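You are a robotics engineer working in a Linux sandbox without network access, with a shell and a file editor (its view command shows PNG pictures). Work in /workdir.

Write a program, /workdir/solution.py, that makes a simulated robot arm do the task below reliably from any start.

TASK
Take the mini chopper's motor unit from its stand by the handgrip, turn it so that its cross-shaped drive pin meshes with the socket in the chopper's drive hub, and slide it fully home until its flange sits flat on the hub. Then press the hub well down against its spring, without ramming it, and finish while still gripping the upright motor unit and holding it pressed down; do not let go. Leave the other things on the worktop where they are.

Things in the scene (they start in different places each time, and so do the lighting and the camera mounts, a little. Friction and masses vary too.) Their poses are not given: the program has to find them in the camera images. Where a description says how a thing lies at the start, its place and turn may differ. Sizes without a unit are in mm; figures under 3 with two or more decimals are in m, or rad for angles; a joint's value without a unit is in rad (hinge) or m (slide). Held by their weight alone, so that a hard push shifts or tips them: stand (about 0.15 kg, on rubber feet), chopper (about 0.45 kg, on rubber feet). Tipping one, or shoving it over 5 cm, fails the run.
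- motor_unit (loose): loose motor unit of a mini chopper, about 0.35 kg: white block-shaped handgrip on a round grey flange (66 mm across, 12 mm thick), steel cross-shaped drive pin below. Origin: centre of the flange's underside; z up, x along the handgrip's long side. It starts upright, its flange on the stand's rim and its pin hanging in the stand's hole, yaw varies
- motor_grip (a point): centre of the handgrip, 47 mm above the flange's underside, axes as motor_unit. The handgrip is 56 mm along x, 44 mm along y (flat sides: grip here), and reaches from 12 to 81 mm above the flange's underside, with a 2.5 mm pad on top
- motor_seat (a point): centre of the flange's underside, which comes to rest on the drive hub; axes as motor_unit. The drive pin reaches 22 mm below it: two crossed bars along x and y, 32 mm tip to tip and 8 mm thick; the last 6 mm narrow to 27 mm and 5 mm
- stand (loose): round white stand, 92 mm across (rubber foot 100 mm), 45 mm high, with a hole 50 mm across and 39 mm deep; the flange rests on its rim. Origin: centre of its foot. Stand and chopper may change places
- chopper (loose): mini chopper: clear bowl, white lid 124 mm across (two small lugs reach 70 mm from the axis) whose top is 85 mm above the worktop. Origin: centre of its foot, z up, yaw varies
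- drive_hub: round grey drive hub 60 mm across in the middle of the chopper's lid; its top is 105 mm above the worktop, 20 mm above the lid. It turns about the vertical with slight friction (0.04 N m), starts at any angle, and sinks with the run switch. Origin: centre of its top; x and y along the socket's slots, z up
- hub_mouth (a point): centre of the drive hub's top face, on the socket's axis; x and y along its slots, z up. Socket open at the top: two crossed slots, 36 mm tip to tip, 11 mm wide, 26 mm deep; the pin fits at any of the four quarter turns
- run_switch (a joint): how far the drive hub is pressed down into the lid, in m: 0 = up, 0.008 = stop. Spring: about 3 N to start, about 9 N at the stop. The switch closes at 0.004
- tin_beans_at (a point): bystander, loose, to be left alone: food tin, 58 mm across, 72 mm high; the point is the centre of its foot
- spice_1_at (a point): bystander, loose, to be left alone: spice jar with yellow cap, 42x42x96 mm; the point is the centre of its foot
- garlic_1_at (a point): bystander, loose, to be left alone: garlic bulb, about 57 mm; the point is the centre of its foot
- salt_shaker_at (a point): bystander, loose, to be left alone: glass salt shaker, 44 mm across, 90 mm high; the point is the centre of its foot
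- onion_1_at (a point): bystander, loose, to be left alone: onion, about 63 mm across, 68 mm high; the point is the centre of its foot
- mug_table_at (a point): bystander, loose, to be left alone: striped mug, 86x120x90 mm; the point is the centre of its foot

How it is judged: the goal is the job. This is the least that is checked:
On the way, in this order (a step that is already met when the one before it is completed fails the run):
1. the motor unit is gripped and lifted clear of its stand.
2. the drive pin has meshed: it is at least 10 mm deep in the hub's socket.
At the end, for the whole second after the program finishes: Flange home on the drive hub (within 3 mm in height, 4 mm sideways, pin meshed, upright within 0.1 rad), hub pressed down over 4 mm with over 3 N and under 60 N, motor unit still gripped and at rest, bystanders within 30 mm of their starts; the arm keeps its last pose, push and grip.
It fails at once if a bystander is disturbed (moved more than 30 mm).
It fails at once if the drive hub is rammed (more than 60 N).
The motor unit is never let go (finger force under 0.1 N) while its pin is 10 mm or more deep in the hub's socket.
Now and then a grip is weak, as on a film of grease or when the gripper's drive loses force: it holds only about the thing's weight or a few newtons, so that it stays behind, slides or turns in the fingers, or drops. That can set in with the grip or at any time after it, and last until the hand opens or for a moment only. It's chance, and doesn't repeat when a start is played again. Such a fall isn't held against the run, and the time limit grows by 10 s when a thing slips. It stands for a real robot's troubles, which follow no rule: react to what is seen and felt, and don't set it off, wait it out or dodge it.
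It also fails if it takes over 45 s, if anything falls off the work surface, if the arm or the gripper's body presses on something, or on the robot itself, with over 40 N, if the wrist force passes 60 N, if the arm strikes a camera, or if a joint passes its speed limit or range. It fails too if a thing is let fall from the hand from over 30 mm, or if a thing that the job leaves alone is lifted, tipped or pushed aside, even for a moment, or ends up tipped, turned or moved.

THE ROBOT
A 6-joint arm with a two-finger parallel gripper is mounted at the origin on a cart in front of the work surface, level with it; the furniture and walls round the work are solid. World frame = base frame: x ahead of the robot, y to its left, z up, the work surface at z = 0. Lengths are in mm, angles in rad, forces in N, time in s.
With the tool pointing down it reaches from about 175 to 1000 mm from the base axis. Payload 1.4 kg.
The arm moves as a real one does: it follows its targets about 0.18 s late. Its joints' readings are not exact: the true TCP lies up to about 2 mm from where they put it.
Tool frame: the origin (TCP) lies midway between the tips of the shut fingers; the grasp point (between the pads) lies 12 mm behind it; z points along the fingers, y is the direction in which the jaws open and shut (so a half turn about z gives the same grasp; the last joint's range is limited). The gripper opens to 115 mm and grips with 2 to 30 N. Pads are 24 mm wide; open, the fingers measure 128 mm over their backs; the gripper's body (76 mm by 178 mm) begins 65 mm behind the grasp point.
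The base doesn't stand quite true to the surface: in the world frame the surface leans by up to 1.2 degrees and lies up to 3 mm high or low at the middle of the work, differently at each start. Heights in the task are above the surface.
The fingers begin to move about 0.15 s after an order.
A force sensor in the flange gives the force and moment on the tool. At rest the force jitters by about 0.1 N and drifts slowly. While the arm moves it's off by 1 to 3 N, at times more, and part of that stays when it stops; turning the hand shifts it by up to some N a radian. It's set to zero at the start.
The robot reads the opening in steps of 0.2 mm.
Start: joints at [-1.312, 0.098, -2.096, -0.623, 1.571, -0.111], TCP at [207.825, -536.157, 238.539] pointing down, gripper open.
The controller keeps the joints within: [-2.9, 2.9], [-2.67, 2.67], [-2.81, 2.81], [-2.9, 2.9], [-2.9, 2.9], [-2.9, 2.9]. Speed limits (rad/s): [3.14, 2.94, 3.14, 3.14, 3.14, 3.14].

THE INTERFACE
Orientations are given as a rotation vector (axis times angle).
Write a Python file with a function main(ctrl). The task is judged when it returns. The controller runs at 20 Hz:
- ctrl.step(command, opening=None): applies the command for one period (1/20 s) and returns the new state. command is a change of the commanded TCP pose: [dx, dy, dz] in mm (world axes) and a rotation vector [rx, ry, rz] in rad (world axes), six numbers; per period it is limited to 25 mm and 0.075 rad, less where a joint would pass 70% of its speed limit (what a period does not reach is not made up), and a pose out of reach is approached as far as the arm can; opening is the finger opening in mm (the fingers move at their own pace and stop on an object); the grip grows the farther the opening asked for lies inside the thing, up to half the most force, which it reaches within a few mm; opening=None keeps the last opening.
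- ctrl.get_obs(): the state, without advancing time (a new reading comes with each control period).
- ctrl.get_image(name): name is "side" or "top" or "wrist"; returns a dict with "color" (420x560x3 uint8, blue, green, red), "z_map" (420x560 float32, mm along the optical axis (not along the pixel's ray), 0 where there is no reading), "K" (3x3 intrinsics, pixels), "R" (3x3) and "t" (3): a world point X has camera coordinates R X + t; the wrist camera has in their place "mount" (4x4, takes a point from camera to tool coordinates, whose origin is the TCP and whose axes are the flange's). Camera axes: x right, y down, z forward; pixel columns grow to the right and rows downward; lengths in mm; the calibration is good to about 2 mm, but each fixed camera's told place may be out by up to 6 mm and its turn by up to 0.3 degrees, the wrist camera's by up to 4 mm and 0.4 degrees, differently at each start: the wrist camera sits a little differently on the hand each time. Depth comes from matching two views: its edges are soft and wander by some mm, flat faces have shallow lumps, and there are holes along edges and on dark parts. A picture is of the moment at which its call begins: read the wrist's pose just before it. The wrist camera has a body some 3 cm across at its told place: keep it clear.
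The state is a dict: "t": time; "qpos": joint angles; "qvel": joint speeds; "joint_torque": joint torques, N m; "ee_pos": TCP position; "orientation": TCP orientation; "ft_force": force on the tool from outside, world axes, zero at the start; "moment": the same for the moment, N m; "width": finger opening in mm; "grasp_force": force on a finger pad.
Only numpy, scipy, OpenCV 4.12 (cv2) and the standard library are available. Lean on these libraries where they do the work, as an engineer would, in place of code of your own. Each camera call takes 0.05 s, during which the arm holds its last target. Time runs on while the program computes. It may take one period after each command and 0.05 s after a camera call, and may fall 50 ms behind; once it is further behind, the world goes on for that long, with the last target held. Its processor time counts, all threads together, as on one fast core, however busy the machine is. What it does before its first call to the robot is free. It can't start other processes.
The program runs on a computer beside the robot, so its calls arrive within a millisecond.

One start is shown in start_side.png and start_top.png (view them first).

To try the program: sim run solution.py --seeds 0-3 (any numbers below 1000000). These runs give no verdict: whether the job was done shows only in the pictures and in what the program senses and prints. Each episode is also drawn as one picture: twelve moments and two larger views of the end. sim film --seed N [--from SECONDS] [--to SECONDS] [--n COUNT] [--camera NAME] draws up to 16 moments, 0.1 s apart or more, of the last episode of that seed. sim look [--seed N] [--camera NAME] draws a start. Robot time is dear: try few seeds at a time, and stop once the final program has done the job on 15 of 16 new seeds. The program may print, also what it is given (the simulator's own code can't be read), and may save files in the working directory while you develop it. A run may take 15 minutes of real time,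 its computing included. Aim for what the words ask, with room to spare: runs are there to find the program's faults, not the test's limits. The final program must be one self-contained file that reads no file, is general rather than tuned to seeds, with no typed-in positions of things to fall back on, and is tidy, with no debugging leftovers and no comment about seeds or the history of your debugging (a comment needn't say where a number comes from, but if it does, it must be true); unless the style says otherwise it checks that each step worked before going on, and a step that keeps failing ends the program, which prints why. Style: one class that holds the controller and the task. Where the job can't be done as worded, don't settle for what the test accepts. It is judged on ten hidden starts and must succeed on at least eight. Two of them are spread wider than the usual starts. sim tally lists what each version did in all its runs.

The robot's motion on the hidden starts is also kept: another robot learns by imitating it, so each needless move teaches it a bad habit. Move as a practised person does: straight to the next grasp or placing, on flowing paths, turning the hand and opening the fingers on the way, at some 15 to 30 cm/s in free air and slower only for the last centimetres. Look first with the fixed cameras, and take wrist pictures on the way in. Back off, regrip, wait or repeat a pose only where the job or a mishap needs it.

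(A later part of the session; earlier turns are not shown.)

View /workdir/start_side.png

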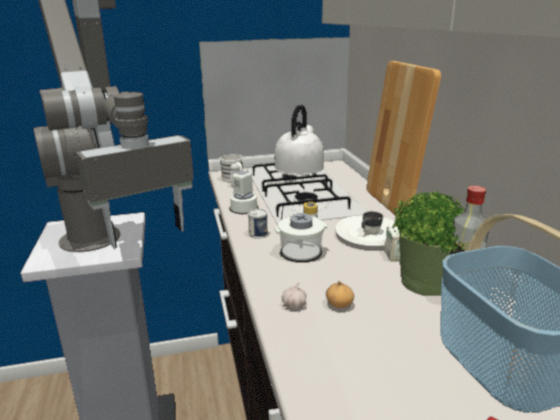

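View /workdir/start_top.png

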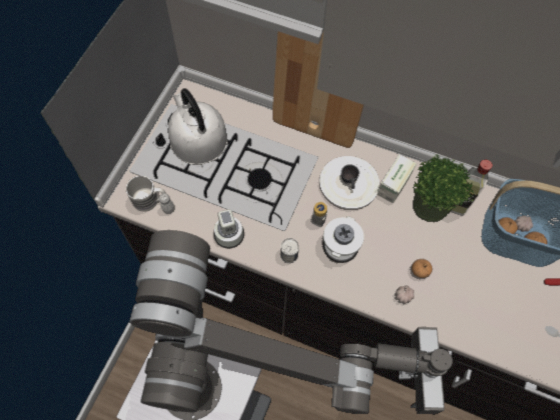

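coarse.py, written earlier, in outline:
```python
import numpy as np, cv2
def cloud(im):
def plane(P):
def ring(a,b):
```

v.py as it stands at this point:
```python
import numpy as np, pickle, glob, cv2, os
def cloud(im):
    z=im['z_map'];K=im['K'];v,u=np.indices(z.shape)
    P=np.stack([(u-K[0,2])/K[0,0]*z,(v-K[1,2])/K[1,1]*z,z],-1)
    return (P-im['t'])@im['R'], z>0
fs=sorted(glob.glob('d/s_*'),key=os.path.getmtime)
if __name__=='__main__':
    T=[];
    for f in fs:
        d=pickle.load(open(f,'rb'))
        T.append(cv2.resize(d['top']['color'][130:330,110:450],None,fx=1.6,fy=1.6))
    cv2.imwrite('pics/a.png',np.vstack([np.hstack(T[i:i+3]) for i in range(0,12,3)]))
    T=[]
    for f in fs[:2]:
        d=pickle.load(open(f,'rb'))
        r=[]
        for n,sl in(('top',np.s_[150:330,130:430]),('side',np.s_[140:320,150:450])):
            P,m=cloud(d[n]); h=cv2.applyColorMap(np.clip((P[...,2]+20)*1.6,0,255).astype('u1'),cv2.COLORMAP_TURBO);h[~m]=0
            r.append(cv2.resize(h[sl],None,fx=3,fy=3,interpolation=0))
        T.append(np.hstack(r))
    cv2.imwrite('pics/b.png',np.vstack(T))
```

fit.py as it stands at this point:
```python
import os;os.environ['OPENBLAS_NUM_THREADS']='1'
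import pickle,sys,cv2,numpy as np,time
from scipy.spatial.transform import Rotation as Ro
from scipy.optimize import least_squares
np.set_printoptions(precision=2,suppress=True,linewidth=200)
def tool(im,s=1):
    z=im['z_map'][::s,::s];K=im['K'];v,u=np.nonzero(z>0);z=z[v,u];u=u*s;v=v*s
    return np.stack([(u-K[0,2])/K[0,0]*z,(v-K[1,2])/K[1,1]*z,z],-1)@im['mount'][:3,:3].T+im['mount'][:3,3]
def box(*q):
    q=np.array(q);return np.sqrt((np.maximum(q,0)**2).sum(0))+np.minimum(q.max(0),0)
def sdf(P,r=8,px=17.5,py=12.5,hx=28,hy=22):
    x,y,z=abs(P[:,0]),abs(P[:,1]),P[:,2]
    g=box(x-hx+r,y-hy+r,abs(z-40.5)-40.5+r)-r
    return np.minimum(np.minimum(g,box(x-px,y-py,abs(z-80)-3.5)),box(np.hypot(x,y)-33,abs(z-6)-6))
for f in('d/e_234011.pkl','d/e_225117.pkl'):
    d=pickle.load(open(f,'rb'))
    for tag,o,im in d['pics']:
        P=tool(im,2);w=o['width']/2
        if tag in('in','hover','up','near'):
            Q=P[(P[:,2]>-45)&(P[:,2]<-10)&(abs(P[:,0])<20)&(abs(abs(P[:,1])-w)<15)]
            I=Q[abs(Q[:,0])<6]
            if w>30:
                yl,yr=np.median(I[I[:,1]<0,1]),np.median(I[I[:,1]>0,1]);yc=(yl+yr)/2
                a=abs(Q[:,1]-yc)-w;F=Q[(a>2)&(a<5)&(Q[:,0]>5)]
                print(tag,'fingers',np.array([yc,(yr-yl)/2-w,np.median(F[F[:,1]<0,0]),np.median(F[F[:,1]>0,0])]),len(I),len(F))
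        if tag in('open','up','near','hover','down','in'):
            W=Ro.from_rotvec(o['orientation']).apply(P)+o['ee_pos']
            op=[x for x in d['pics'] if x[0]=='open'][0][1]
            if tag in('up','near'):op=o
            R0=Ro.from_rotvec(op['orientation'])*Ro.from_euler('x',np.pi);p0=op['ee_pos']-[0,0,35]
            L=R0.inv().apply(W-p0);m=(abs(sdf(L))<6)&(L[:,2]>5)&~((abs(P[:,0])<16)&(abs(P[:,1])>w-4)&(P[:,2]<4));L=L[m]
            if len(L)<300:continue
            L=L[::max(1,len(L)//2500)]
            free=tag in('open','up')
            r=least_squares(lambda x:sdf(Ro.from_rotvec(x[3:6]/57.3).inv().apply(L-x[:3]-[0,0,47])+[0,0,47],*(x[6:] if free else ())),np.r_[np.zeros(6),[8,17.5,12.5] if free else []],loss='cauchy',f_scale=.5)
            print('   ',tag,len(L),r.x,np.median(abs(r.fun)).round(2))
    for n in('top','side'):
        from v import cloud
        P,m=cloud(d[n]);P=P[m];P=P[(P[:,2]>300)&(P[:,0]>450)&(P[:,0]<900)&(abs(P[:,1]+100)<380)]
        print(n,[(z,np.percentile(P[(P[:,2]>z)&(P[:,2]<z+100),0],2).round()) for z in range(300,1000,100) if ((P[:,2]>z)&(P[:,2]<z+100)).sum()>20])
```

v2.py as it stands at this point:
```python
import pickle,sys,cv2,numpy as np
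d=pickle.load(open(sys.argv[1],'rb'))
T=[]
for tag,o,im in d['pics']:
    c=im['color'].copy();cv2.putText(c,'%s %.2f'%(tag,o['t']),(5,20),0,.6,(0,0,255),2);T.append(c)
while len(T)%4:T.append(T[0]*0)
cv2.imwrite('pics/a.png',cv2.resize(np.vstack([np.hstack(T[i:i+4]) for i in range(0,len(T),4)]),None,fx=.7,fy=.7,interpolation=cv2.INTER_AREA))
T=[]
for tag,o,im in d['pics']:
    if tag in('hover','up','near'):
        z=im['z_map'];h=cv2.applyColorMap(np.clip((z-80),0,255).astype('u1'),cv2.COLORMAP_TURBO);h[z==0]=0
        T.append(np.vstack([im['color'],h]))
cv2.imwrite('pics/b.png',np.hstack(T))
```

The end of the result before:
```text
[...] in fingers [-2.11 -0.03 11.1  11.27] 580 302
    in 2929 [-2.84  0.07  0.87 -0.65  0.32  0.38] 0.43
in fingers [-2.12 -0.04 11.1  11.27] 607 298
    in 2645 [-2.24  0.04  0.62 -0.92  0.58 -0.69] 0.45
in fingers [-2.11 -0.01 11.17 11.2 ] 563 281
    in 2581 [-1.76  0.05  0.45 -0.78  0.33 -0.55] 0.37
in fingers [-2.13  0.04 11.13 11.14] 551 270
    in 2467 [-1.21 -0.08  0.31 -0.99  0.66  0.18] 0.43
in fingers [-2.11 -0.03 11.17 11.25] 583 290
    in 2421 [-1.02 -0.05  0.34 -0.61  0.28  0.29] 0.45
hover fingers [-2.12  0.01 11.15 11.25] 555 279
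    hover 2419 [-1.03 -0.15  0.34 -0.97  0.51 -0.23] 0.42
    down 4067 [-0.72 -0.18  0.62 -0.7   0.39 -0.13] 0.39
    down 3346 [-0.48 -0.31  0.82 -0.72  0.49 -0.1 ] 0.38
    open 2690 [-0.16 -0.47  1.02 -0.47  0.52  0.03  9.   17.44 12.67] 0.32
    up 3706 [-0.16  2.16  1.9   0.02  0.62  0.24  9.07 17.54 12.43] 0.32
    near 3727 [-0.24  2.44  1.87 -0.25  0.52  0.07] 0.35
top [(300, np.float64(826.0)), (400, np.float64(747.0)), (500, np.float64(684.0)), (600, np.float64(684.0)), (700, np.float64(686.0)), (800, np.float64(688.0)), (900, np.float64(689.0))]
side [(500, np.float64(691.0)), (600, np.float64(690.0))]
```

```bash
cd /workdir; cat > fit2.py <<'E'
exec(open('fit.py').read().split('for f in')[0])
import coarse
from v import fs
def hsdf(P):
    x,y=abs(P[:,0]),abs(P[:,1]);a,b=np.maximum(x,y),np.minimum(x,y)
    return box(np.maximum(np.hypot(x,y)-30,-box(a-18,b-5.5)),P[:,2])
for f,e in(('d/e_234011.pkl',[-1.1,1.98,0]),('d/e_225117.pkl',[-.8,-2.12,0])):
    d=pickle.load(open(f,'rb'));c=coarse.find([d['top'],d['side']])[2]
    for tag,o,im in d['pics']:
        if tag not in('carry','near','over'):continue
        t=time.process_time()
        W=Ro.from_rotvec(o['orientation']).apply(tool(im)-e)+o['ee_pos']
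        W=W[(np.hypot(*(W[:,:2]-c).T)<62)&(W[:,2]>70)&(W[:,2]<118)]
        T=W[W[:,2]>97]
        if len(T)<1000:continue
        zt=np.median(T[:,2]);T=T[abs(T[:,2]-zt)<2];cc,rr=cv2.minEnclosingCircle(T[:,:2].astype('f4'))
        q=(T[:,0]-cc[0])+1j*(T[:,1]-cc[1]);q=q[abs(q)<18];yaw=np.angle(-(q**4/abs(q)**3).sum())/4
        E=W[(W[:,2]<zt-2)&(W[:,2]>zt-7)]
        def res(x):
            q=((E[:,0]-x[0])+1j*(E[:,1]-x[1]))*np.exp(-1j*x[2]);a,b=np.maximum(abs(q.real),abs(q.imag)),np.minimum(abs(q.real),abs(q.imag))
            return np.maximum(abs(q)-30,-box(a-18,b-5.5))
        r=least_squares(res,[*cc,yaw],loss='cauchy',f_scale=1)
        print(tag,o['ee_pos'],len(T),np.array([*cc,rr,yaw*57.3]),len(E),r.x*[1,1,57.3],zt.round(2),np.median(abs(r.fun)).round(2),round(time.process_time()-t,3))
# top camera yaws
def cloudc(im):
    z=im['z_map'];K=im['K'];v,u=np.nonzero(z>0);z=z[v,u]
    return (np.stack([(u-K[0,2])/K[0,0]*z,(v-K[1,2])/K[1,1]*z,z],-1)-im['t'])@im['R']
def rect(im,c,z,n=45):
    g=np.mgrid[-n:n+1,-n:n+1].astype(float);X=np.stack([g[0]+c[0],g[1]+c[1],g[0]*0+z],-1)@im['R'].T+im['t'];p=X@im['K'].T
    return cv2.remap(im['color'],(p[...,0]/p[...,2]).astype('f4'),(p[...,1]/p[...,2]).astype('f4'),cv2.INTER_CUBIC)
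TT=[]
for f in fs:
    d=pickle.load(open(f,'rb'));out,r,c,cs,H=coarse.find([d['top'],d['side']]);ys=[]
    for k,n in enumerate(('top','side')):
        P=cloudc(d[n]);P[:,2]-=P[:,:2]@cs[k][:2]+cs[k][2];u=out[0][0]
        Q=P[(np.hypot(*(P[:,:2]-u).T)<50)&(P[:,2]>70)&(P[:,2]<140)]
        b=[]
        for y0 in(0,np.pi/4,np.pi/2,3*np.pi/4):
            s=least_squares(lambda x:sdf(Ro.from_rotvec([0,0,-x[3]]).apply(Q-x[:3]),9),[*u,45,y0],loss='cauchy',f_scale=2,x_scale=[1,1,1,.05]);b.append((s.cost,s.x))
        b.sort(key=lambda a:a[0]);ys.append(b[0][1]);print(n,b[0][1][:3],round(b[0][1][3]%np.pi*57.3),np.array([a[0] for a in b]).round(),end=' | ')
    P=cloudc(d['top']);Z=P[:,2]-P[:,:2]@cs[0][:2]-cs[0][2];m=(np.hypot(*(P[:,:2]-c).T)<42)&(Z>95)&(Z<115);hc=P[m,:2].mean(0);hz=105+c@cs[0][:2]+cs[0][2]
    I=rect(d['top'],hc,hz);g=cv2.cvtColor(I,cv2.COLOR_BGR2GRAY).astype('f4')
    G=np.mgrid[-30:31,-30:31];q=G[0]+1j*G[1];best=[]
    for a in np.radians(np.arange(0,90,5)):
        w=q*np.exp(-1j*a);A,B=np.maximum(abs(w.real),abs(w.imag)),np.minimum(abs(w.real),abs(w.imag))
        T=cv2.GaussianBlur((~((A<18)&(B<5.5))).astype('f4'),(0,0),2)[10:-10,10:-10];s=cv2.matchTemplate(g[13:-13,13:-13],T,cv2.TM_CCOEFF_NORMED);best.append((s.max(),a,np.unravel_index(s.argmax(),s.shape)))
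    s,a,ij=max(best);print(round(r[4]%np.pi*57.3),'hub',round(s,2),round(a*57.3),np.array(ij)-12)
    I=cv2.resize(I,None,fx=3,fy=3);p=(np.array(ij)+33)*3+1
    for k in range(4):cv2.line(I,(int(p[1]),int(p[0])),(int(p[1]+80*np.sin(a+k*np.pi/2)),int(p[0]+80*np.cos(a+k*np.pi/2))),(0,0,255))
    U=cv2.resize(rect(d['top'],ys[0][:2],128+u@cs[0][:2]+cs[0][2]),None,fx=3,fy=3)
    for y,col in zip(ys,((0,0,255),(0,255,0))):cv2.line(U,(136,136),(int(136+100*np.sin(y[3])),int(136+100*np.cos(y[3]))),col)
    TT.append(np.hstack([I,U]))
cv2.imwrite('pics/a.png',np.vstack([np.hstack(TT[i:i+3]) for i in range(0,12,3)]))
E
python3 fit2.py
```

View /workdir/pics/a.png

```text
carry [ 518.23 -108.92  206.16] 1854 [ 589.55 -263.12   24.76  -17.73] 284 [ 586.28 -254.87   44.54] 104.13 1.17 0.117
carry [ 526.4  -178.55  203.85] 5829 [ 601.96 -268.9    29.42  -35.89] 706 [ 602.61 -269.28  -36.37] 104.81 0.35 0.074
carry [ 532.19 -224.36  201.93] 6557 [ 602.13 -269.28   29.48  -36.34] 673 [ 602.25 -269.08  -36.47] 105.26 0.4 0.056
carry [ 534.75 -243.41  201.24] 6316 [ 586.13 -267.21   45.19   27.44] 686 [ 588.31 -270.14   41.22] 105.51 3.02 0.076
near [ 535.19 -246.33  201.32] 6441 [ 591.36 -261.15   42.4     9.24] 651 [ 597.34 -259.5    -5.58] 105.51 3.28 0.05
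over [ 577.27 -263.72  191.1 ] 3820 [ 588.86 -273.81   42.74   40.57] 462 [ 601.14 -269.      9.18] 105.61 0.96 0.065
over [ 596.47 -271.06  186.57] 1748 [ 588.66 -264.05   44.34  -45.  ] 251 [ 616.2  -268.03  238.06] 105.63 2.44 0.054
carry [486.8   78.14 201.91] 5374 [494.69  44.66  37.76  17.37] 588 [494.32  44.45  20.16] 104.74 3.22 0.066
carry [479.32 107.73 201.31] 6387 [486.51  49.54  42.94  26.85] 693 [490.12  48.54  32.68] 104.61 3.48 0.074
near [478.33 111.78 200.56] 6463 [493.62  51.1   44.13  15.11] 674 [489.92  48.42  36.04] 104.58 3.27 0.059
over [480.83  66.99 190.66] 4498 [483.58  48.5   43.14 -19.  ] 504 [491.35  37.39  15.37] 104.82 0.97 0.081
over [482.12  45.85 186.26] 2385 [485.98  46.9   40.51 -45.  ] 286 [   491.12     37.52 -27834.93] 104.94 0.25 0.044
top [503.25  80.46  43.31] 153 [573. 573. 772. 773.] | side [493.73  81.2   41.85] 150 [532. 532. 553. 553.] | 153 hub 0.94 55 [ 1 -2]
top [ 602.44 -378.04   42.34] 95 [587. 587. 686. 686.] | side [ 609.75 -395.97   43.6 ] 90 [628. 628. 628. 628.] | 92 hub 0.95 65 [1 0]
top [ 541.09 -230.2    47.06] 33 [607. 607. 607. 850.] | side [ 544.74 -223.79   44.13] 34 [569. 569. 622. 622.] | 42 hub 0.93 35 [-1 -2]
top [496.96  81.7   45.11] 58 [553. 553. 553. 726.] | side [489.95  86.5   41.86] 51 [444. 445. 510. 510.] | 52 hub 0.97 75 [ 3 -1]
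top [ 473.03 -325.66   45.85] 26 [588. 588. 597. 597.] | side [ 475.66 -331.52   45.41] 112 [752. 752. 752. 824.] | 114 hub 0.92 30 [2 1]
top [494.75  70.26  43.47] 40 [531. 532. 532. 675.] | side [490.32  67.93  42.88] 46 [567. 567. 591. 591.] | 35 hub 0.95 15 [ 2 -1]
top [499.29  87.94  38.54] 1 [584. 584. 663. 663.] | side [505.97 100.63  43.02] 75 [423. 423. 514. 542.] | 174 hub 0.96 45 [1 0]
top [506.36  94.27  45.5 ] 1 [589. 589. 589. 706.] | side [495.22  99.85  41.71] 98 [474. 474. 508. 508.] | 14 hub 0.94 45 [ 0 -1]
top [506.15  42.79  42.39] 111 [596. 596. 619. 619.] | side [492.45  39.43  45.75] 109 [545. 545. 636. 636.] | 114 hub 0.96 60 [ 3 -1]
top [486.19 108.06  41.88] 78 [544. 544. 663. 838.] | side [489.82 105.71  39.08] 69 [435. 435. 488. 488.] | 80 hub 0.97 80 [1 2]
top [477.75 112.68  42.78] 5 [650. 650. 650. 801.] | side [477.66 120.03  39.96] 86 [374. 374. 441. 495.] | 1 hub 0.94 50 [ 3 -1]
top [486.07 116.9   44.18] 5 [510. 510. 510. 542.] | side [490.33 123.31  41.6 ] 92 [421. 421. 433. 433.] | 9 hub 0.97 75 [ 3 -3]
```

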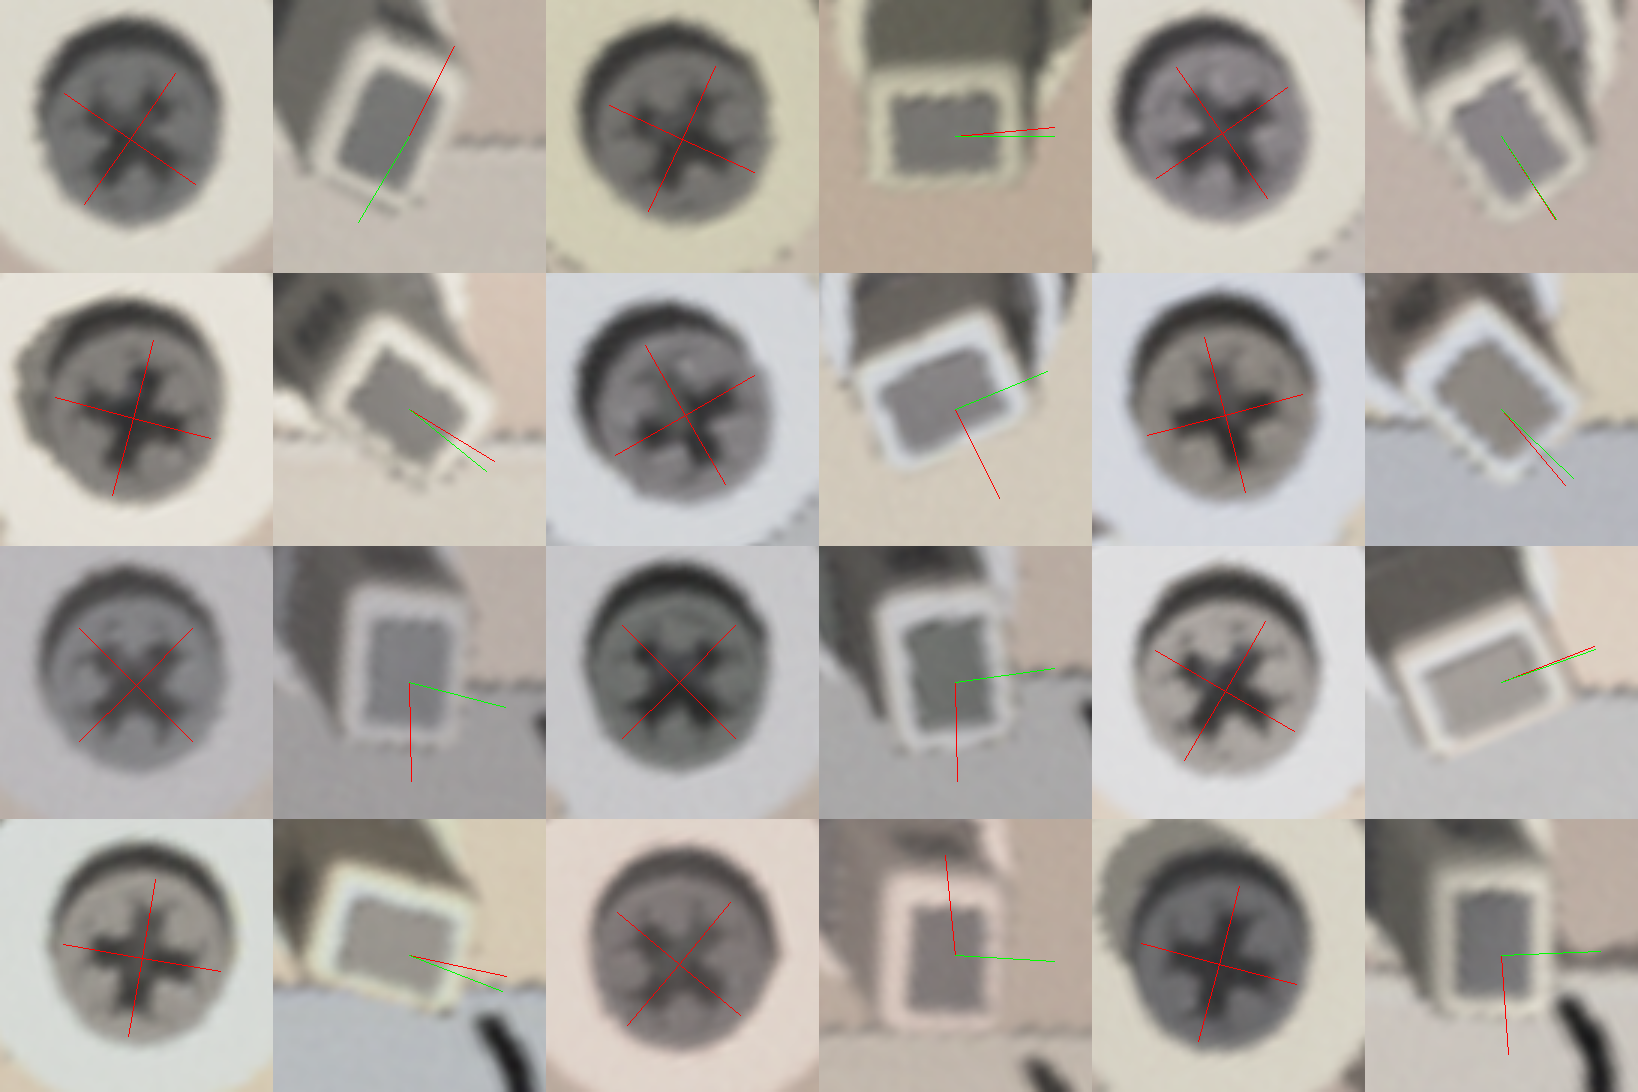

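```bash
cd /workdir; cat > solution.py <<'E'
"""Put the mini chopper's motor unit on its drive hub and hold the hub pressed down.

The fixed cameras give the rough places and turns; wrist depth pictures taken on the way refine
them and show how the unit sits in the fingers. Motion is a sum of overlapping smooth strokes, so
that corners are rounded and corrections blend into a move under way.

Units are mm, rad, N and s. The "hand" frame is the tool frame turned half round about its x axis:
z points up when the fingers point down, and the wrist camera is on the +x side.
"""
import cv2
import numpy as np
from scipy.optimize import least_squares
from scipy.spatial.transform import Rotation

cv2.setNumThreads(1)

# The things. Heights on the unit are above its flange's underside, the others above the worktop.
GRIP_HALF_X, GRIP_HALF_Y, GRIP_TOP, GRIP_ROUNDING = 28.0, 22.0, 81.0, 9.0
PAD_HALF_X, PAD_HALF_Y, UNIT_TOP = 17.5, 12.5, 83.5
FLANGE_RADIUS, FLANGE_TOP, PIN_LENGTH = 33.0, 12.0, 22.0
STAND_TOP, LID_TOP, HUB_TOP = 45.0, 85.0, 105.0
HUB_RADIUS, SLOT_HALF_LENGTH, SLOT_HALF_WIDTH, HUB_TRAVEL = 30.0, 18.0, 5.5, 8.0

# The robot.
PERIOD = 0.05
MAX_STEP, MAX_TURN = 24.0, 0.072
FINGER_HALF_WIDTH = 12.0
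WRIST_RANGE = 2.6               # greatest hand yaw either side of the direction from the base
FLIP = Rotation.from_euler("x", np.pi)
XY, Z, XYZ, TURN, ALL = [0, 1], [2], [0, 1, 2], [3, 4, 5], [0, 1, 2, 3, 4, 5]

# The way the job is done.
SPEED, TURN_SPEED, RAMP = 270.0, 0.9, 0.5
OPEN, SHUT = 76.0, 25.0
TIP_HEIGHT = 25.0               # fingertips above the flange's underside in the grip
HOVER = 55.0                    # fingertips above the unit before the hand comes down
CLEARANCE = 28.0                # pin above the hub while carrying; also clears the bystanders
PRESS_FORCE, JAM_FORCE = 11.0, 6.5
TRIES = 4

# The fixed cameras' height map covers the arm's reach in front of the cart.
MAP_ORIGIN, MAP_SHAPE, MAP_CELL = np.array([200.0, -700.0]), (180, 350), 4.0


def frame(position, rotation=Rotation.identity()):
    pose = np.eye(4)
    pose[:3, :3], pose[:3, 3] = rotation.as_matrix(), position
    return pose


def transform(pose, points):
    return np.einsum("ij,...j->...i", pose[:3, :3], points) + pose[:3, 3]


def nearest(angle, reference, period):
    """The angle, give or take whole periods, that lies closest to the reference."""
    return angle + period * np.round((reference - angle) / period)


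def heading(vector):
    return np.arctan2(vector[1], vector[0])


def progress(elapsed, duration):
    """Share of a stroke done: steady speed between two smooth ramps."""
    ramp = min(RAMP, duration / 2)

    def rising(t):
        t = max(t, 0.0)
        return t - ramp / 2 if t > ramp else (t - ramp / np.pi * np.sin(np.pi * t / ramp)) / 2

    elapsed = min(elapsed, duration)
    return (rising(elapsed) - rising(elapsed - duration + ramp)) / (duration - ramp)


def box_distance(*excess):
    """Signed distance to a box, from how far a point lies beyond each pair of its faces."""
    excess = np.array(excess)
    return np.sqrt((np.maximum(excess, 0) ** 2).sum(0)) + np.minimum(excess.max(0), 0)


def unit_distance(points):
    """Signed distance to the unit's handgrip, pad and flange, in the unit's frame."""
    x, y, z = abs(points[..., 0]), abs(points[..., 1]), points[..., 2]
    r = GRIP_ROUNDING
    grip = box_distance(x - GRIP_HALF_X + r, y - GRIP_HALF_Y + r, np.maximum(z - GRIP_TOP + r, r - z)) - r
    pad = box_distance(x - PAD_HALF_X, y - PAD_HALF_Y, np.maximum(z - UNIT_TOP, FLANGE_TOP - z))
    flange = box_distance(np.hypot(x, y) - FLANGE_RADIUS, np.maximum(z - FLANGE_TOP, -z))
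    return np.minimum(np.minimum(grip, pad), flange)


def hub_distance(q):
    """Signed distance to the outline of the hub's top face; q is x + iy in the hub's frame."""
    x, y = abs(q.real), abs(q.imag)
    socket = box_distance(np.maximum(x, y) - SLOT_HALF_LENGTH, np.minimum(x, y) - SLOT_HALF_WIDTH)
    return np.maximum(abs(q) - HUB_RADIUS, -socket)


def rectangle_distance(q, half_x, half_y):
    return box_distance(abs(q.real) - half_x, abs(q.imag) - half_y)


def plane_grid(radius):
    """A square grid of 1 mm steps round zero, as x + iy."""
    x, y = np.mgrid[-radius:radius + 1, -radius:radius + 1]
    return x + 1j * y


def depth_points(image, camera, stride=1):
    """The image's depth readings as points in the frame in which the camera has the given pose."""
    depth, K = image["z_map"][::stride, ::stride], image["K"]
    v, u = np.nonzero(depth > 0)
    z = depth[v, u]
    rays = np.stack([(u * stride - K[0, 2]) / K[0, 0], (v * stride - K[1, 2]) / K[1, 1], np.ones(len(z))], -1)
    return transform(camera, rays * z[:, None])


def view_on_plane(image, layer, camera, centre, radius):
    """A layer of the image as seen on the level plane round a point, and that plane's depths."""
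    q = plane_grid(radius)
    seen = transform(np.linalg.inv(camera), centre + np.stack([q.real, q.imag, 0 * q.real], -1))
    pixels = (np.einsum("ij,...j->...i", image["K"][:2], seen) / seen[..., 2:]).astype(np.float32)
    blending = cv2.INTER_NEAREST if layer == "z_map" else cv2.INTER_LINEAR
    return cv2.remap(image[layer], pixels, None, blending), seen[..., 2]


def match_pattern(view, pattern, radius, period, method):
    """Score, offset from the view's middle and yaw at which a turned pattern fits best."""
    q, best = plane_grid(radius), (-np.inf, None, None)
    for yaw in np.arange(0, period, np.pi / 30):
        template = pattern(q * np.exp(-1j * yaw)).astype(np.float32)
        scores = cv2.matchTemplate(view.astype(np.float32), template, method)
        if scores.max() > best[0]:
            cell = np.array(np.unravel_index(scores.argmax(), scores.shape))
            best = (scores.max(), cell - len(scores) // 2, yaw)
    return best


def thinned(points, count):
    return points[::max(1, len(points) // count)]


class ChopperTask:
    def __init__(self, ctrl):
        self.ctrl = ctrl
        self.obs = ctrl.get_obs()
        # Pose vectors are the hand's x, y, z, yaw, pitch and roll.
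        self.goal = self.vector(self.hand(), self.obs["qpos"][0] - self.obs["qpos"][5])
        self.sent = self.goal.copy()
        self.strokes = []               # (start, duration, change) of the moves that lead to the goal
        self.opening = None
        self.trim = np.zeros(6)         # command less reading when the arm is at rest
        self.mount_error = None         # where the wrist camera sees the hand's origin
        self.worktop = None             # z = a x + b y + c
        self.unit = self.stand = self.hub = None    # world poses; the stand's origin is on its rim
        self.held = None                # the unit's pose in the hand

    # ------------------------------------------------------------------ motion

    @property
    def now(self):
        return self.ctrl.get_obs()["t"]

    def hand(self):
        return frame(self.obs["ee_pos"], Rotation.from_rotvec(self.obs["orientation"]) * FLIP)

    @staticmethod
    def vector(pose, near_yaw):
        yaw, pitch, roll = Rotation.from_matrix(pose[:3, :3]).as_euler("ZYX")
        return np.r_[pose[:3, 3], nearest(yaw, near_yaw, 2 * np.pi), pitch, roll]

    def upright(self, position, yaw):
        """A pose square to the worktop."""
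        lean = Rotation.from_rotvec([self.worktop[1], -self.worktop[0], 0.0])
        return frame(position, lean * Rotation.from_euler("z", yaw))

    def above_worktop(self, xy, height):
        return np.r_[xy[:2], self.worktop @ np.r_[xy[:2], 1.0] + height]

    def planned(self, t):
        return self.goal - sum((change * (1 - progress(t - start, duration))
                                for start, duration, change in self.strokes), np.zeros(6))

    def stroke(self, target, axes, duration, delay=0.0):
        """Add a smooth move that takes the given axes of the goal to the target."""
        change = np.zeros(6)
        change[axes] = (target - self.goal)[axes]
        self.strokes.append((self.now + delay, duration, change))
        self.goal = self.goal + change

    def travel_time(self, target):
        change = target - self.goal
        return RAMP + max(np.linalg.norm(change[XYZ]) / SPEED, np.linalg.norm(change[TURN]) / TURN_SPEED, 0.1)

    def time_left(self, axes=ALL):
        ends = [start + duration for start, duration, change in self.strokes if change[axes].any()]
        return max(ends, default=0.0) - self.now

    def halt(self):
        self.goal, self.strokes = self.sent.copy(), []

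    def tick(self, lead=0.0):
        """Follow the plan for one control period."""
        t = self.now + PERIOD + lead
        self.strokes = [s for s in self.strokes if s[0] + s[1] > t - 1.0]
        change = self.planned(t) - self.sent
        change[XYZ] /= max(1.0, np.linalg.norm(change[XYZ]) / MAX_STEP)
        change[TURN] /= max(1.0, np.linalg.norm(change[TURN]) / MAX_TURN)
        before, after = Rotation.from_euler("ZYX", [self.sent[TURN], (self.sent + change)[TURN]])
        self.obs = self.ctrl.step(np.r_[change[XYZ], (after * before.inv()).as_rotvec()], self.opening)
        self.sent = self.sent + change

    def tick_until(self, condition, slack=0.5):
        """Follow the plan until the condition holds, or until the plan has been over for a while."""
        deadline = self.now + max(self.time_left(), 0.0) + slack
        while not condition():
            if self.now > deadline:
                return False
            self.tick()
        return True

    def finish_move(self, slack=0.2):
        self.tick_until(lambda: False, slack)

    def distance_to(self, pose):
        return np.linalg.norm((self.obs["ee_pos"] - pose[:3, 3])[XY])

    # ------------------------------------------------------------------ fixed cameras

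    def fixed_view(self, name):
        """Image, camera pose, worktop plane, and the points with their heights above that plane."""
        image = self.ctrl.get_image(name)
        camera = np.linalg.inv(frame(image["t"], Rotation.from_matrix(image["R"])))
        points = depth_points(image, camera)
        cells = (points[:, :2] - MAP_ORIGIN) / MAP_CELL
        points = points[((cells >= 0) & (cells < MAP_SHAPE)).all(1) & (abs(points[:, 2] - 110) < 150)]
        low = thinned(points[points[:, 2] < 35], 2000)
        design = np.c_[low[:, :2], np.ones(len(low))]
        plane = np.array([0.0, 0.0, np.median(low[:, 2])])
        for tolerance in (20, 12, 8, 5, 4, 4):
            flat = abs(design @ plane - low[:, 2]) < tolerance
            plane = np.linalg.lstsq(design[flat], low[flat, 2], rcond=None)[0]
        points[:, 2] -= plane[0] * points[:, 0] + plane[1] * points[:, 1] + plane[2]
        return image, camera, plane, points

    def survey(self):
        """Find the unit on its stand and the hub: places by their heights, turns by their looks."""
        image, camera, plane, top_points = self.fixed_view("top")
        _, _, side_plane, side_points = self.fixed_view("side")
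        self.worktop = (plane + side_plane) / 2
        points = np.vstack([top_points, side_points])
        heights = np.full(MAP_SHAPE, -99.0, np.float32)
        cells = ((points[:, :2] - MAP_ORIGIN) / MAP_CELL).astype(int)
        np.maximum.at(heights, tuple(cells.T), points[:, 2].astype(np.float32))
        heights = np.where(heights < -50, cv2.dilate(heights, np.ones((3, 3))), heights)

        def share(low, high, inner, outer):
            """For each cell, how much of the ring round it has heights in the given range."""
            radii = abs(plane_grid(int(outer / MAP_CELL))) * MAP_CELL
            ring = ((radii >= inner) & (radii < outer)).astype(np.float32)
            return cv2.filter2D(((heights > low) & (heights < high)).astype(np.float32), -1, ring / ring.sum())

        def locate(name, scores, height, pattern, radius, period):
            if scores.max() < 0.45:
                raise RuntimeError(f"the fixed cameras do not show the {name}")
            xy = MAP_ORIGIN + (np.array(np.unravel_index(scores.argmax(), MAP_SHAPE)) + 0.5) * MAP_CELL
            centre = np.r_[xy, plane @ np.r_[xy, 1.0] + height]
            view, _ = view_on_plane(image, "color", camera, centre, radius + 15)
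            score, offset, yaw = match_pattern(cv2.cvtColor(view, cv2.COLOR_BGR2GRAY), pattern, radius,
                                               period, cv2.TM_CCOEFF_NORMED)
            return xy + (offset / 2 if score > 0.6 else 0), yaw

        top = STAND_TOP + UNIT_TOP
        xy, yaw = locate("motor unit", share(top - 12, top + 10, 0, 22) - 2 * share(100, np.inf, 48, 70), top,
                         lambda q: np.clip(rectangle_distance(q, PAD_HALF_X, PAD_HALF_Y), -2, 2), 19, np.pi)
        self.unit = self.upright(self.above_worktop(xy, STAND_TOP), yaw)
        scores = (share(LID_TOP - 8, LID_TOP + 9, 36, 58) + 0.5 * share(HUB_TOP - 11, HUB_TOP + 9, 12, 28)
                  - share(LID_TOP - 10, np.inf, 76, 92))
        xy, yaw = locate("chopper", scores / 1.5, HUB_TOP, lambda q: np.clip(-hub_distance(q), -2, 2), 20, np.pi / 2)
        self.hub = self.upright(self.above_worktop(xy, HUB_TOP), yaw)

    # ------------------------------------------------------------------ wrist camera

    def wrist_view(self):
        """Take a picture without breaking stride: the image and the camera's pose in the hand."""
        self.tick(lead=PERIOD / 2)
        self.obs = self.ctrl.get_obs()
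        image = self.ctrl.get_image("wrist")
        camera = frame(np.zeros(3), FLIP) @ image["mount"]
        if self.mount_error is None:
            self.mount_error = self.measure_fingers(depth_points(image, camera, 2))
        if self.mount_error is not None:
            camera[:3, 3] -= self.mount_error
        return image, camera

    def measure_fingers(self, points):
        """How far the open fingers appear from where they are, which is the mount's error."""
        half = self.obs["width"] / 2
        x, y, z = points.T
        fingers = (z > 10) & (z < 45) & (abs(x) < 20) & (abs(abs(y) - half) < 15)
        pads = [y[fingers & (abs(x) < 6) & (side * y > 0)] for side in (-1, 1)]
        if min(map(len, pads)) < 20:
            return None
        middle = (np.median(pads[0]) + np.median(pads[1])) / 2
        fronts = x[fingers & (abs(abs(y - middle) - half - 3.5) < 1.5) & (x > 3)]
        return np.array([np.median(fronts) - FINGER_HALF_WIDTH, middle, 0.0]) if len(fronts) > 20 else None

    @staticmethod
    def find_face(image, camera, points, expected, distance, radius, period):
        """Match a level face, given by its outline's distance function, in a wrist depth picture."""
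        near = points[(np.hypot(*(points[:, :2] - expected[:2]).T) < 30) & (abs(points[:, 2] - expected[2]) < 11)]
        if len(near) < 150:
            return None
        centre = np.r_[expected[:2], np.median(near[:, 2])]
        depth, plane_depth = view_on_plane(image, "z_map", camera, centre, radius + 24)
        beyond = depth - plane_depth
        view = (abs(beyond) < 7).astype(float) - (beyond >= 7)      # zero where hidden or unread

        def pattern(q):
            return -np.clip(distance(q), -1, 1) * (abs(q) <= radius)

        score, offset, yaw = match_pattern(view, pattern, radius, period, cv2.TM_CCORR)
        if score < 0.62 * abs(pattern(plane_grid(radius))).sum():
            return None
        return np.r_[centre[:2] + offset, centre[2], yaw]

    def see_unit(self):
        """Refine the pose of the unit standing on the stand."""
        image, camera = self.wrist_view()
        camera = self.hand() @ camera
        points = depth_points(image, camera, 2)
        found = self.find_face(image, camera, points, transform(self.unit, np.array([0, 0, UNIT_TOP])),
                               lambda q: rectangle_distance(q, GRIP_HALF_X - 1, GRIP_HALF_Y - 1), 36, np.pi)
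        if found is None:
            return False
        found[2] -= UNIT_TOP - 1
        local = transform(np.linalg.inv(self.upright(found[:3], found[3])), points)
        points = points[(local[:, 2] > 20) & (local[:, 2] < UNIT_TOP + 6) & (np.hypot(*local[:, :2].T) < 40)]
        points = thinned(points, 700)
        fit = least_squares(lambda p: unit_distance(transform(np.linalg.inv(self.upright(p[:3], p[3])), points)),
                            found, loss="cauchy", x_scale=[1, 1, 1, 0.04], ftol=1e-3, max_nfev=12)
        if np.median(abs(fit.fun)) > 1.2:
            return False
        self.unit = self.upright(fit.x[:3], fit.x[3])
        return True

    def see_hub(self, image, camera):
        """Refine the hub's pose from the rim of its top face and the edges of its socket."""
        camera = self.hand() @ camera
        points = depth_points(image, camera, 2)
        found = self.find_face(image, camera, points, self.hub[:3, 3], hub_distance, 33, np.pi / 2)
        if found is None:
            return False
        rough = self.upright(found[:3], found[3])
        local = transform(np.linalg.inv(rough), depth_points(image, camera))
        local = local[(abs(local) < [36, 36, 9]).all(1)]
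        q = local[:, 0] + 1j * local[:, 1]
        height = np.median(local[hub_distance(q) < -2, 2])
        edge = q[(abs(local[:, 2] - height + 4.5) < 2.5) & (abs(hub_distance(q)) < 4)]
        if len(edge) < 150:
            return False
        fit = least_squares(lambda p: hub_distance((edge - p[0] - 1j * p[1]) * np.exp(-1j * p[2])), np.zeros(3),
                            loss="cauchy", x_scale=[1, 1, 0.06], ftol=1e-3, max_nfev=12)
        if np.median(abs(fit.fun)) > 1.0:
            return False
        self.hub = rough @ frame([fit.x[0], fit.x[1], height], Rotation.from_euler("z", fit.x[2]))
        return True

    def see_held(self, image, camera):
        """Measure the unit in the hand; the pads leave it free only to slide and to pitch.

        Returns how far its pin has moved in the hand, or None if the hand has lost it.
        """
        if self.obs["width"] < 2 * GRIP_HALF_Y - 4:
            return None
        points = depth_points(image, camera, 3)
        x, y, z = points.T
        points = thinned(points[(abs(y) < 16) & (abs(x) < 70) & (z > self.held[2, 3] + 5 - 30) & (z < 70)], 500)
        if len(points) < 100:
            return None
        pivot = np.array([0.0, 0.0, 45.0])

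        def pose(p):
            return frame([p[0], 0, p[1]], Rotation.from_euler("y", p[2])) @ frame(-pivot)

        def misfit(p):
            x, z = points[:, 0] - p[0], points[:, 2] - p[1]
            c, s = np.cos(p[2]), np.sin(p[2])
            return unit_distance(np.stack([c * x - s * z, points[:, 1] + 0 * x, s * x + c * z], -1) + pivot)

        def refine(start):
            fit = least_squares(misfit, start, loss="cauchy", x_scale=[1, 1, 0.03], ftol=1e-3, max_nfev=15)
            return fit.x if np.mean(abs(fit.fun) < 1.5) > 0.7 else None

        middle = transform(self.held, pivot)
        best = refine([middle[0], middle[2], np.arctan2(self.held[0, 2], self.held[2, 2])])
        if best is None:
            starts = np.mgrid[-14:15:7, -42:40:6, -0.6:0.61:0.15].reshape(3, -1)
            every, points = points, thinned(points, 80)
            start = starts[:, np.minimum(abs(misfit(starts[..., None])), 6).sum(1).argmin()]
            points = every
            best = refine(start)
        if best is None:
            return None
        pin = np.array([0.0, 0.0, -PIN_LENGTH])
        before, self.held = self.held, pose(best)
        return np.linalg.norm(transform(self.held, pin) - transform(before, pin))

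    # ------------------------------------------------------------------ the job

    def plan_yaws(self, grasp_yaws):
        """The grasp and meshing yaws that need least turning while the camera faces the chopper."""
        unit, hub = self.unit[:3, 3], self.hub[:3, 3]
        mesh_yaws = heading(self.hub[:2, 0]) + np.pi / 2 * np.arange(-4, 5)

        def cost(pair):
            grasp, mesh = pair
            facing = abs(nearest(mesh - heading(hub - unit), 0.0, 2 * np.pi))
            barred = (max(abs(grasp - heading(unit)) - WRIST_RANGE, 0) + max(abs(mesh - heading(hub)) - WRIST_RANGE, 0)
                      + max(facing - 1.2, 0))
            return 0.7 * abs(grasp - self.goal[3]) + abs(mesh - grasp) + 50 * barred

        return min(((grasp, mesh) for grasp in grasp_yaws for mesh in mesh_yaws), key=cost)

    def grasp_target(self, near_yaw, height):
        yaw = nearest(heading(self.unit[:2, 0]), near_yaw, np.pi)
        return self.vector(self.upright(transform(self.unit, np.array([0, 0, height])), yaw), yaw) + self.trim

    def hub_target(self, near_yaw, pin_height):
        """The hand's pose that lines the pin up with the socket, its tip this far above the hub."""
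        yaw = nearest(heading(self.hub[:2, 0]), near_yaw, np.pi / 2)
        seat = self.upright(transform(self.hub, np.array([0, 0, pin_height + PIN_LENGTH])), yaw)
        return self.vector(seat @ np.linalg.inv(self.held), yaw) + self.trim

    def pin_in_hub_frame(self):
        return transform(np.linalg.inv(self.hub) @ self.hand() @ self.held, np.array([0, 0, -PIN_LENGTH]))

    def reach(self):
        """Bring the open hand over the unit, looking on the way, and down round its handgrip."""
        self.opening = OPEN
        yaw, _ = self.plan_yaws(heading(self.unit[:2, 0]) + np.pi * np.arange(-2, 3))
        target = self.grasp_target(yaw, UNIT_TOP + HOVER)
        self.stroke(target, ALL, self.travel_time(target))
        self.tick_until(lambda: self.distance_to(self.unit) < 72 and self.time_left() < 0.5)
        for _ in range(TRIES):
            if self.see_unit():
                break
            self.tick()
            self.tick()
        else:
            raise RuntimeError("the wrist camera does not show the motor unit where it should be")
        target = self.grasp_target(yaw, TIP_HEIGHT)
        correction = max(0.4, abs(target[3] - self.goal[3]) / TURN_SPEED * 1.5)
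        self.stroke(target, XY + TURN, correction)
        self.stroke(target, Z, 1.0, delay=max(self.time_left() - 0.45, 0.0))
        self.tick_until(lambda: self.obs["ee_pos"][2] < self.unit[2, 3] + UNIT_TOP + 30)
        if self.see_unit():
            self.stroke(self.grasp_target(yaw, TIP_HEIGHT), ALL, 0.4)
        if not self.tick_until(lambda: self.obs["ee_pos"][2] < self.goal[2] + 9):
            raise RuntimeError("the hand does not get down round the handgrip")
        if self.stand is None:
            self.stand = self.unit

    def grip(self):
        self.opening = SHUT
        self.tick_until(lambda: self.obs["grasp_force"] > 10, slack=0.7)
        self.tick()
        self.trim[XYZ] = self.sent[XYZ] - self.obs["ee_pos"]
        self.held = frame([0, 0, self.unit[2, 3] - self.obs["ee_pos"][2]])
        return abs(self.obs["width"] - 2 * GRIP_HALF_Y) < 3 and self.obs["grasp_force"] > 1

    def lift(self):
        """Start upwards and check that the unit comes along without sliding."""
        start = self.obs["ee_pos"][2]
        self.stroke(self.hub_target(self.goal[3], CLEARANCE), Z, 0.95)
        self.tick_until(lambda: self.obs["ee_pos"][2] > start + 12)
        moved = self.see_held(*self.wrist_view())
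        return moved is not None and moved < 5

    def carry(self):
        """Take the unit over the socket, watching both on the way. False if the unit is lost."""
        _, yaw = self.plan_yaws([self.goal[3]])
        target = self.hub_target(yaw, CLEARANCE)
        turning = RAMP + abs(target[3] - self.goal[3]) / TURN_SPEED
        duration = max(self.travel_time(target), turning + 0.2)
        self.stroke(target, XY, duration)
        self.stroke(target, TURN, max(turning, duration - 0.3))
        seen = False
        for distance in (190, 112, 75):
            if self.distance_to(self.hub) < distance - 20:
                continue
            self.tick_until(lambda: self.distance_to(self.hub) < distance)
            view = self.wrist_view()
            if self.see_held(*view) is None:
                return False
            seen |= distance < 150 and self.see_hub(*view)
            self.stroke(self.hub_target(yaw, CLEARANCE), ALL, max(0.35, self.time_left(XY)))
        return seen or self.look_again()

    def look_again(self):
        """Draw back until the unit no longer hides the hub, measure both, and come over it again."""
        yaw = self.goal[3]
        target = self.hub_target(yaw, CLEARANCE)
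        self.stroke(target, Z, 0.5)
        target[XY] -= 60 * np.array([np.cos(yaw), np.sin(yaw)])
        self.stroke(target, XY + TURN, 0.7, delay=0.35)
        self.finish_move(0.1)
        for _ in range(TRIES):
            view = self.wrist_view()
            if self.see_held(*view) is None:
                return False
            if self.see_hub(*view):
                target = self.hub_target(yaw, CLEARANCE)
                self.stroke(target, ALL, self.travel_time(target))
                return True
        raise RuntimeError("the wrist camera does not show the drive hub where it should be")

    def line_up(self):
        """Come down to just above the socket, with a last look at the grip. False if the unit is lost."""
        yaw = self.goal[3]
        self.tick_until(lambda: self.time_left() < 0.2)
        self.stroke(self.hub_target(yaw, 8), ALL, 0.55)
        self.tick_until(lambda: self.time_left() < 0.35)
        moved = self.see_held(*self.wrist_view())
        if moved is None:
            return False
        self.stroke(self.hub_target(yaw, 8), ALL, 0.3 if moved < 3 else 0.6)
        self.tick_until(lambda: self.time_left() < (0.2 if moved < 3 else 0.0))
        return True

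    def press(self):
        """Slide the pin in and push the hub down to its stop. False if the pin does not go in."""
        axis = self.hub[:3, 2]
        readings, tare, speed = [self.obs["ft_force"]], None, 0.0
        stop = -PIN_LENGTH - HUB_TRAVEL
        deadline = self.now + 8
        while self.now < deadline:
            pin = self.pin_in_hub_frame()
            readings.append(self.obs["ft_force"])
            if pin[2] > 2 or tare is None:
                tare = np.mean(readings[-5:], axis=0)
            force = np.mean(readings[-2:], axis=0) - tare
            push = force @ axis
            if push > JAM_FORCE and pin[2] > 5 - PIN_LENGTH:
                return False
            if push > PRESS_FORCE:
                return True
            ordered = pin[2] + self.goal[2] - self.trim[2] - self.obs["ee_pos"][2]
            wanted = np.clip(4 * (ordered - stop), 4, 35)
            if pin[2] < stop - 1.5:
                wanted = 12.0           # the fingers are sliding down the handgrip
            if pin[2] > 0:
                error = self.hub[:3, :2] @ pin[:2]
                if self.time_left(XY) < 0.1:
                    self.goal[XY] -= 0.12 * error[XY]
                if ordered < 2 and np.linalg.norm(error) > 1.2:
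                    wanted = 0.0
            else:
                sideways = force - push * axis
                self.goal[XY] += 0.02 * (sideways - np.clip(sideways, -2, 2))[XY]
            speed = min(wanted, speed + 10)
            self.goal[XYZ] -= axis * speed * PERIOD
            self.tick()
        return False

    def is_home(self):
        """Whether the gripped unit stands upright with its flange holding the hub well down."""
        self.tick()
        self.tick()
        if self.see_held(*self.wrist_view()) is None:
            return False
        pin = self.pin_in_hub_frame()
        lean = np.arccos(min((self.hand() @ self.held)[:3, 2] @ self.hub[:3, 2], 1.0))
        return pin[2] < -PIN_LENGTH - 5.5 and np.linalg.norm(pin[XY]) < 6 and lean < 0.07

    def put_back(self):
        """Set the unit down on its stand and open the hand."""
        self.halt()
        moved = self.see_held(*self.wrist_view())
        target = self.goal.copy()
        if moved is not None:
            target[2] = self.stand[2, 3] - self.held[2, 3] + self.trim[2]
            self.stroke(target, Z, 0.7)
            self.finish_move()
        self.opening = OPEN
        self.tick_until(lambda: self.obs["width"] > OPEN - 8)

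    def run(self):
        self.survey()
        for _ in range(TRIES):
            self.reach()
            if not (self.grip() and self.lift()):
                print("the unit slipped as it was lifted: gripping again")
                self.put_back()
                continue
            holding = self.carry()
            for _ in range(TRIES):
                if not (holding and self.line_up()):
                    raise RuntimeError("the unit fell")
                if self.press() and self.is_home():
                    print("done: the unit is home and the hub is held down")
                    return
                print("the pin did not go home: looking again")
                self.halt()
                holding = self.look_again()
            raise RuntimeError("the pin does not go into the socket")
        raise RuntimeError("the unit keeps slipping")


def main(ctrl):
    try:
        ChopperTask(ctrl).run()
    except RuntimeError as error:
        print("stopped:", error)
E
cat > harness.txt <<'E'

import pickle, functools, traceback
np.set_printoptions(precision=2,suppress=True,linewidth=200)
_main=main
class Rec:
    def __init__(s,c): s.c=c; s.log=[]; s.pics=[]; s.ev=[]
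    def get_obs(s): return s.c.get_obs()
    def step(s,cmd,op=None):
        if HOOK: op=HOOK(s,op)
        o=s.c.step(cmd,op); s.log.append((o,np.array(cmd),op)); return o
    def get_image(s,n):
        o=s.c.get_obs(); im=s.c.get_image(n); s.pics.append((n,o,im)); return im
def _wrap(name):
    f=getattr(ChopperTask,name)
    def g(self,*a,**k):
        t=self.now; self.ctrl.task=self; self.ctrl.ev.append((name,t)); r=f(self,*a,**k); x=''
        V=lambda p:ChopperTask.vector(p,0)*[1,1,1,57.3,57.3,57.3]
        if name=='survey': x=(V(self.unit)[:4],V(self.hub)[:4])
        if name=='see_unit': x=(V(self.unit)[:4],round(self.distance_to(self.unit)),self.mount_error)
        if name=='see_hub': x=(V(self.hub)[:4],transform(np.linalg.inv(self.hand()),self.hub[:3,3]).round())
        if name=='see_held': x=(V(self.held)[[0,2,4]],round(self.obs['grasp_force'],1)); r_=r
        if name in('press','is_home'): x=self.pin_in_hub_frame()
        line='%5.2f-%5.2f %s %s %s'%(t,self.now,name,r if not isinstance(r,float) else round(float(r),1),str(x).replace('array',''))
        self.ctrl.lines.append(line)
        return r
    setattr(ChopperTask,name,g)
for _n in 'survey see_unit see_hub see_held reach grip lift carry look_again line_up press is_home put_back find_fallen pick_up_fallen set_on_stand recover retreat'.split():
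    if hasattr(ChopperTask,_n): _wrap(_n)
HOOK=None
def main(ctrl):
    r=Rec(ctrl); r.lines=[]
    try: _main(r)
    except Exception: traceback.print_exc(); print(traceback.format_exc())
    n=len(r.log); f0=r.log[0][0]['ft_force'] if n else 0
    for _ in range(20): r.log.append((ctrl.step(np.zeros(6)),np.zeros(6),None))
    tp=[t for e,t in r.ev if e=='press']
    if tp:
        F=np.array([o['ft_force'] for o,_,_ in r.log]);T=np.array([o['t'] for o,_,_ in r.log]);i=np.searchsorted(T,tp[-1]);F=F[i:]-F[i:i+4].mean(0)
        r.lines.append('final F %s  max lat %.1f  max z %.1f grasp %.1f'%(F[-10:].mean(0),np.hypot(F[:,0],F[:,1]).max(),F[:,2].max(),r.log[-1][0]['grasp_force']))
    im=ctrl.get_image('wrist'); r.pics.append(('wrist',ctrl.get_obs(),im))
    key='%d'%(abs(r.pics[0][2]['t'][0])*1000)
    print('key',key)
    print('\n'.join(r.lines))
    pickle.dump(dict(log=r.log,pics=r.pics,ev=r.ev,lines=r.lines),open('d/r_%s.pkl'%key,'wb'))
E
cat solution.py harness.txt > dev.py; sim run dev.py --seeds 0-1
```

```text
seed 0: ran (11.79 s, 0.29 s of it while the program computed)
  peaks (forces smoothed over 0.04 s; joint_speed as a share of its limit): {'wrist_N': 10.48, 'joint_speed': 0.23}
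  printed:
    done: the unit is home and the hub is held down
    key 234011
     0.00- 0.19 survey None (([499.5 ,  74.  ,  50.34, 156.01]), ([ 605.  , -272.  ,  105.27,   54.  ]))
     2.89- 2.99 see_unit True (([495.8 ,  79.72,  49.74, 156.61]), 56, ([-1.07, -2.01,  0.  ]))
     3.54- 3.64 see_unit True (([496.19,  79.04,  49.37, 157.03]), 2, ([-1.07, -2.01,  0.  ]))
     0.19- 3.99 reach None 
     3.99- 4.44 grip True 
     4.99- 4.99 see_held 1.5 (([ -1.08, -27.33,   1.06]), 15.0)
     4.44- 4.99 lift True 
     6.19- 6.19 see_held 0.1 (([ -1.05, -27.28,   1.05]), 15.0)
     6.49- 6.49 see_held 0.0 (([ -1.08, -27.3 ,   1.08]), 15.0)
     6.49- 6.62 see_hub True (([ 602.6 , -270.18,  105.2 ,   53.72]), ([ 68., -55., -76.]))
     6.77- 6.77 see_held 0.1 (([ -1.03, -27.32,   1.  ]), 15.0)
     6.77- 6.84 see_hub True (([ 602.06, -270.25,  105.66,   53.96]), ([ 27., -23., -74.]))
     4.99- 6.84 carry True 
     7.34- 7.34 see_held 0.1 (([ -0.95, -27.37,   0.92]), 15.0)
     6.84- 7.49 line_up True 
     7.49- 9.24 press True [ -0.15  -1.33 -29.67]
     9.44- 9.44 see_held 0.8 (([ -1.49, -27.28,   1.59]), 15.0)
     9.24- 9.44 is_home True [ -0.05  -0.8  -29.61]
    final F [-3.84  0.01 13.93]  max lat 4.4  max z 14.1 grasp 15.0
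seed 1: ran (12.57 s, 0.37 s of it while the program computed)
  peaks (forces smoothed over 0.04 s; joint_speed as a share of its limit): {'wrist_N': 12.67, 'joint_speed': 0.26}
  printed:
    done: the unit is home and the hub is held down
    key 225117
     0.00- 0.24 survey None (([ 603.5 , -385.5 ,   42.58,   96.  ]), ([489.  ,  40.5 , 106.17,  66.01]))
     3.44- 3.54 see_unit True (([ 604.41, -386.53,   43.58,   93.44]), 48, ([-0.86,  2.1 ,  0.  ]))
     4.09- 4.24 see_unit True (([ 604.44, -387.5 ,   43.9 ,   93.62]), 1, ([-0.86,  2.1 ,  0.  ]))
     0.24- 4.54 reach None 
     4.54- 4.99 grip True 
     5.54- 5.54 see_held 1.0 (([ -0.73, -26.36,   0.55]), 15.0)
     4.99- 5.54 lift True 
     7.04- 7.04 see_held 0.2 (([ -0.8 , -26.21,   0.67]), 15.0)
     7.34- 7.34 see_held 0.1 (([ -0.82, -26.18,   0.74]), 15.0)
     7.34- 7.42 see_hub True (([489.75,  37.75, 105.67,  66.76]), ([ 64.,  49., -77.]))
     7.57- 7.57 see_held 0.1 (([ -0.74, -26.24,   0.62]), 15.0)
     7.57- 7.67 see_hub True (([490.13,  37.26, 105.45,  66.21]), ([ 25.,  19., -77.]))
     5.54- 7.67 carry True 
     8.17- 8.17 see_held 0.2 (([ -0.61, -26.2 ,   0.48]), 15.0)
     7.67- 8.32 line_up True 
     8.32-10.02 press True [  0.27  -0.95 -29.68]
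    10.22-10.22 see_held 0.4 (([ -0.85, -26.16,   0.86]), 15.0)
    10.02-10.22 is_home True [  0.05  -1.36 -29.67]
    final F [-4.78  0.31 15.71]  max lat 5.1  max z 16.2 grasp 15.0
seed 0 drawn, picture: /workdir/pics/film_17_0.png
seed 1 drawn, picture: /workdir/pics/film_17_1.png
2 run
```

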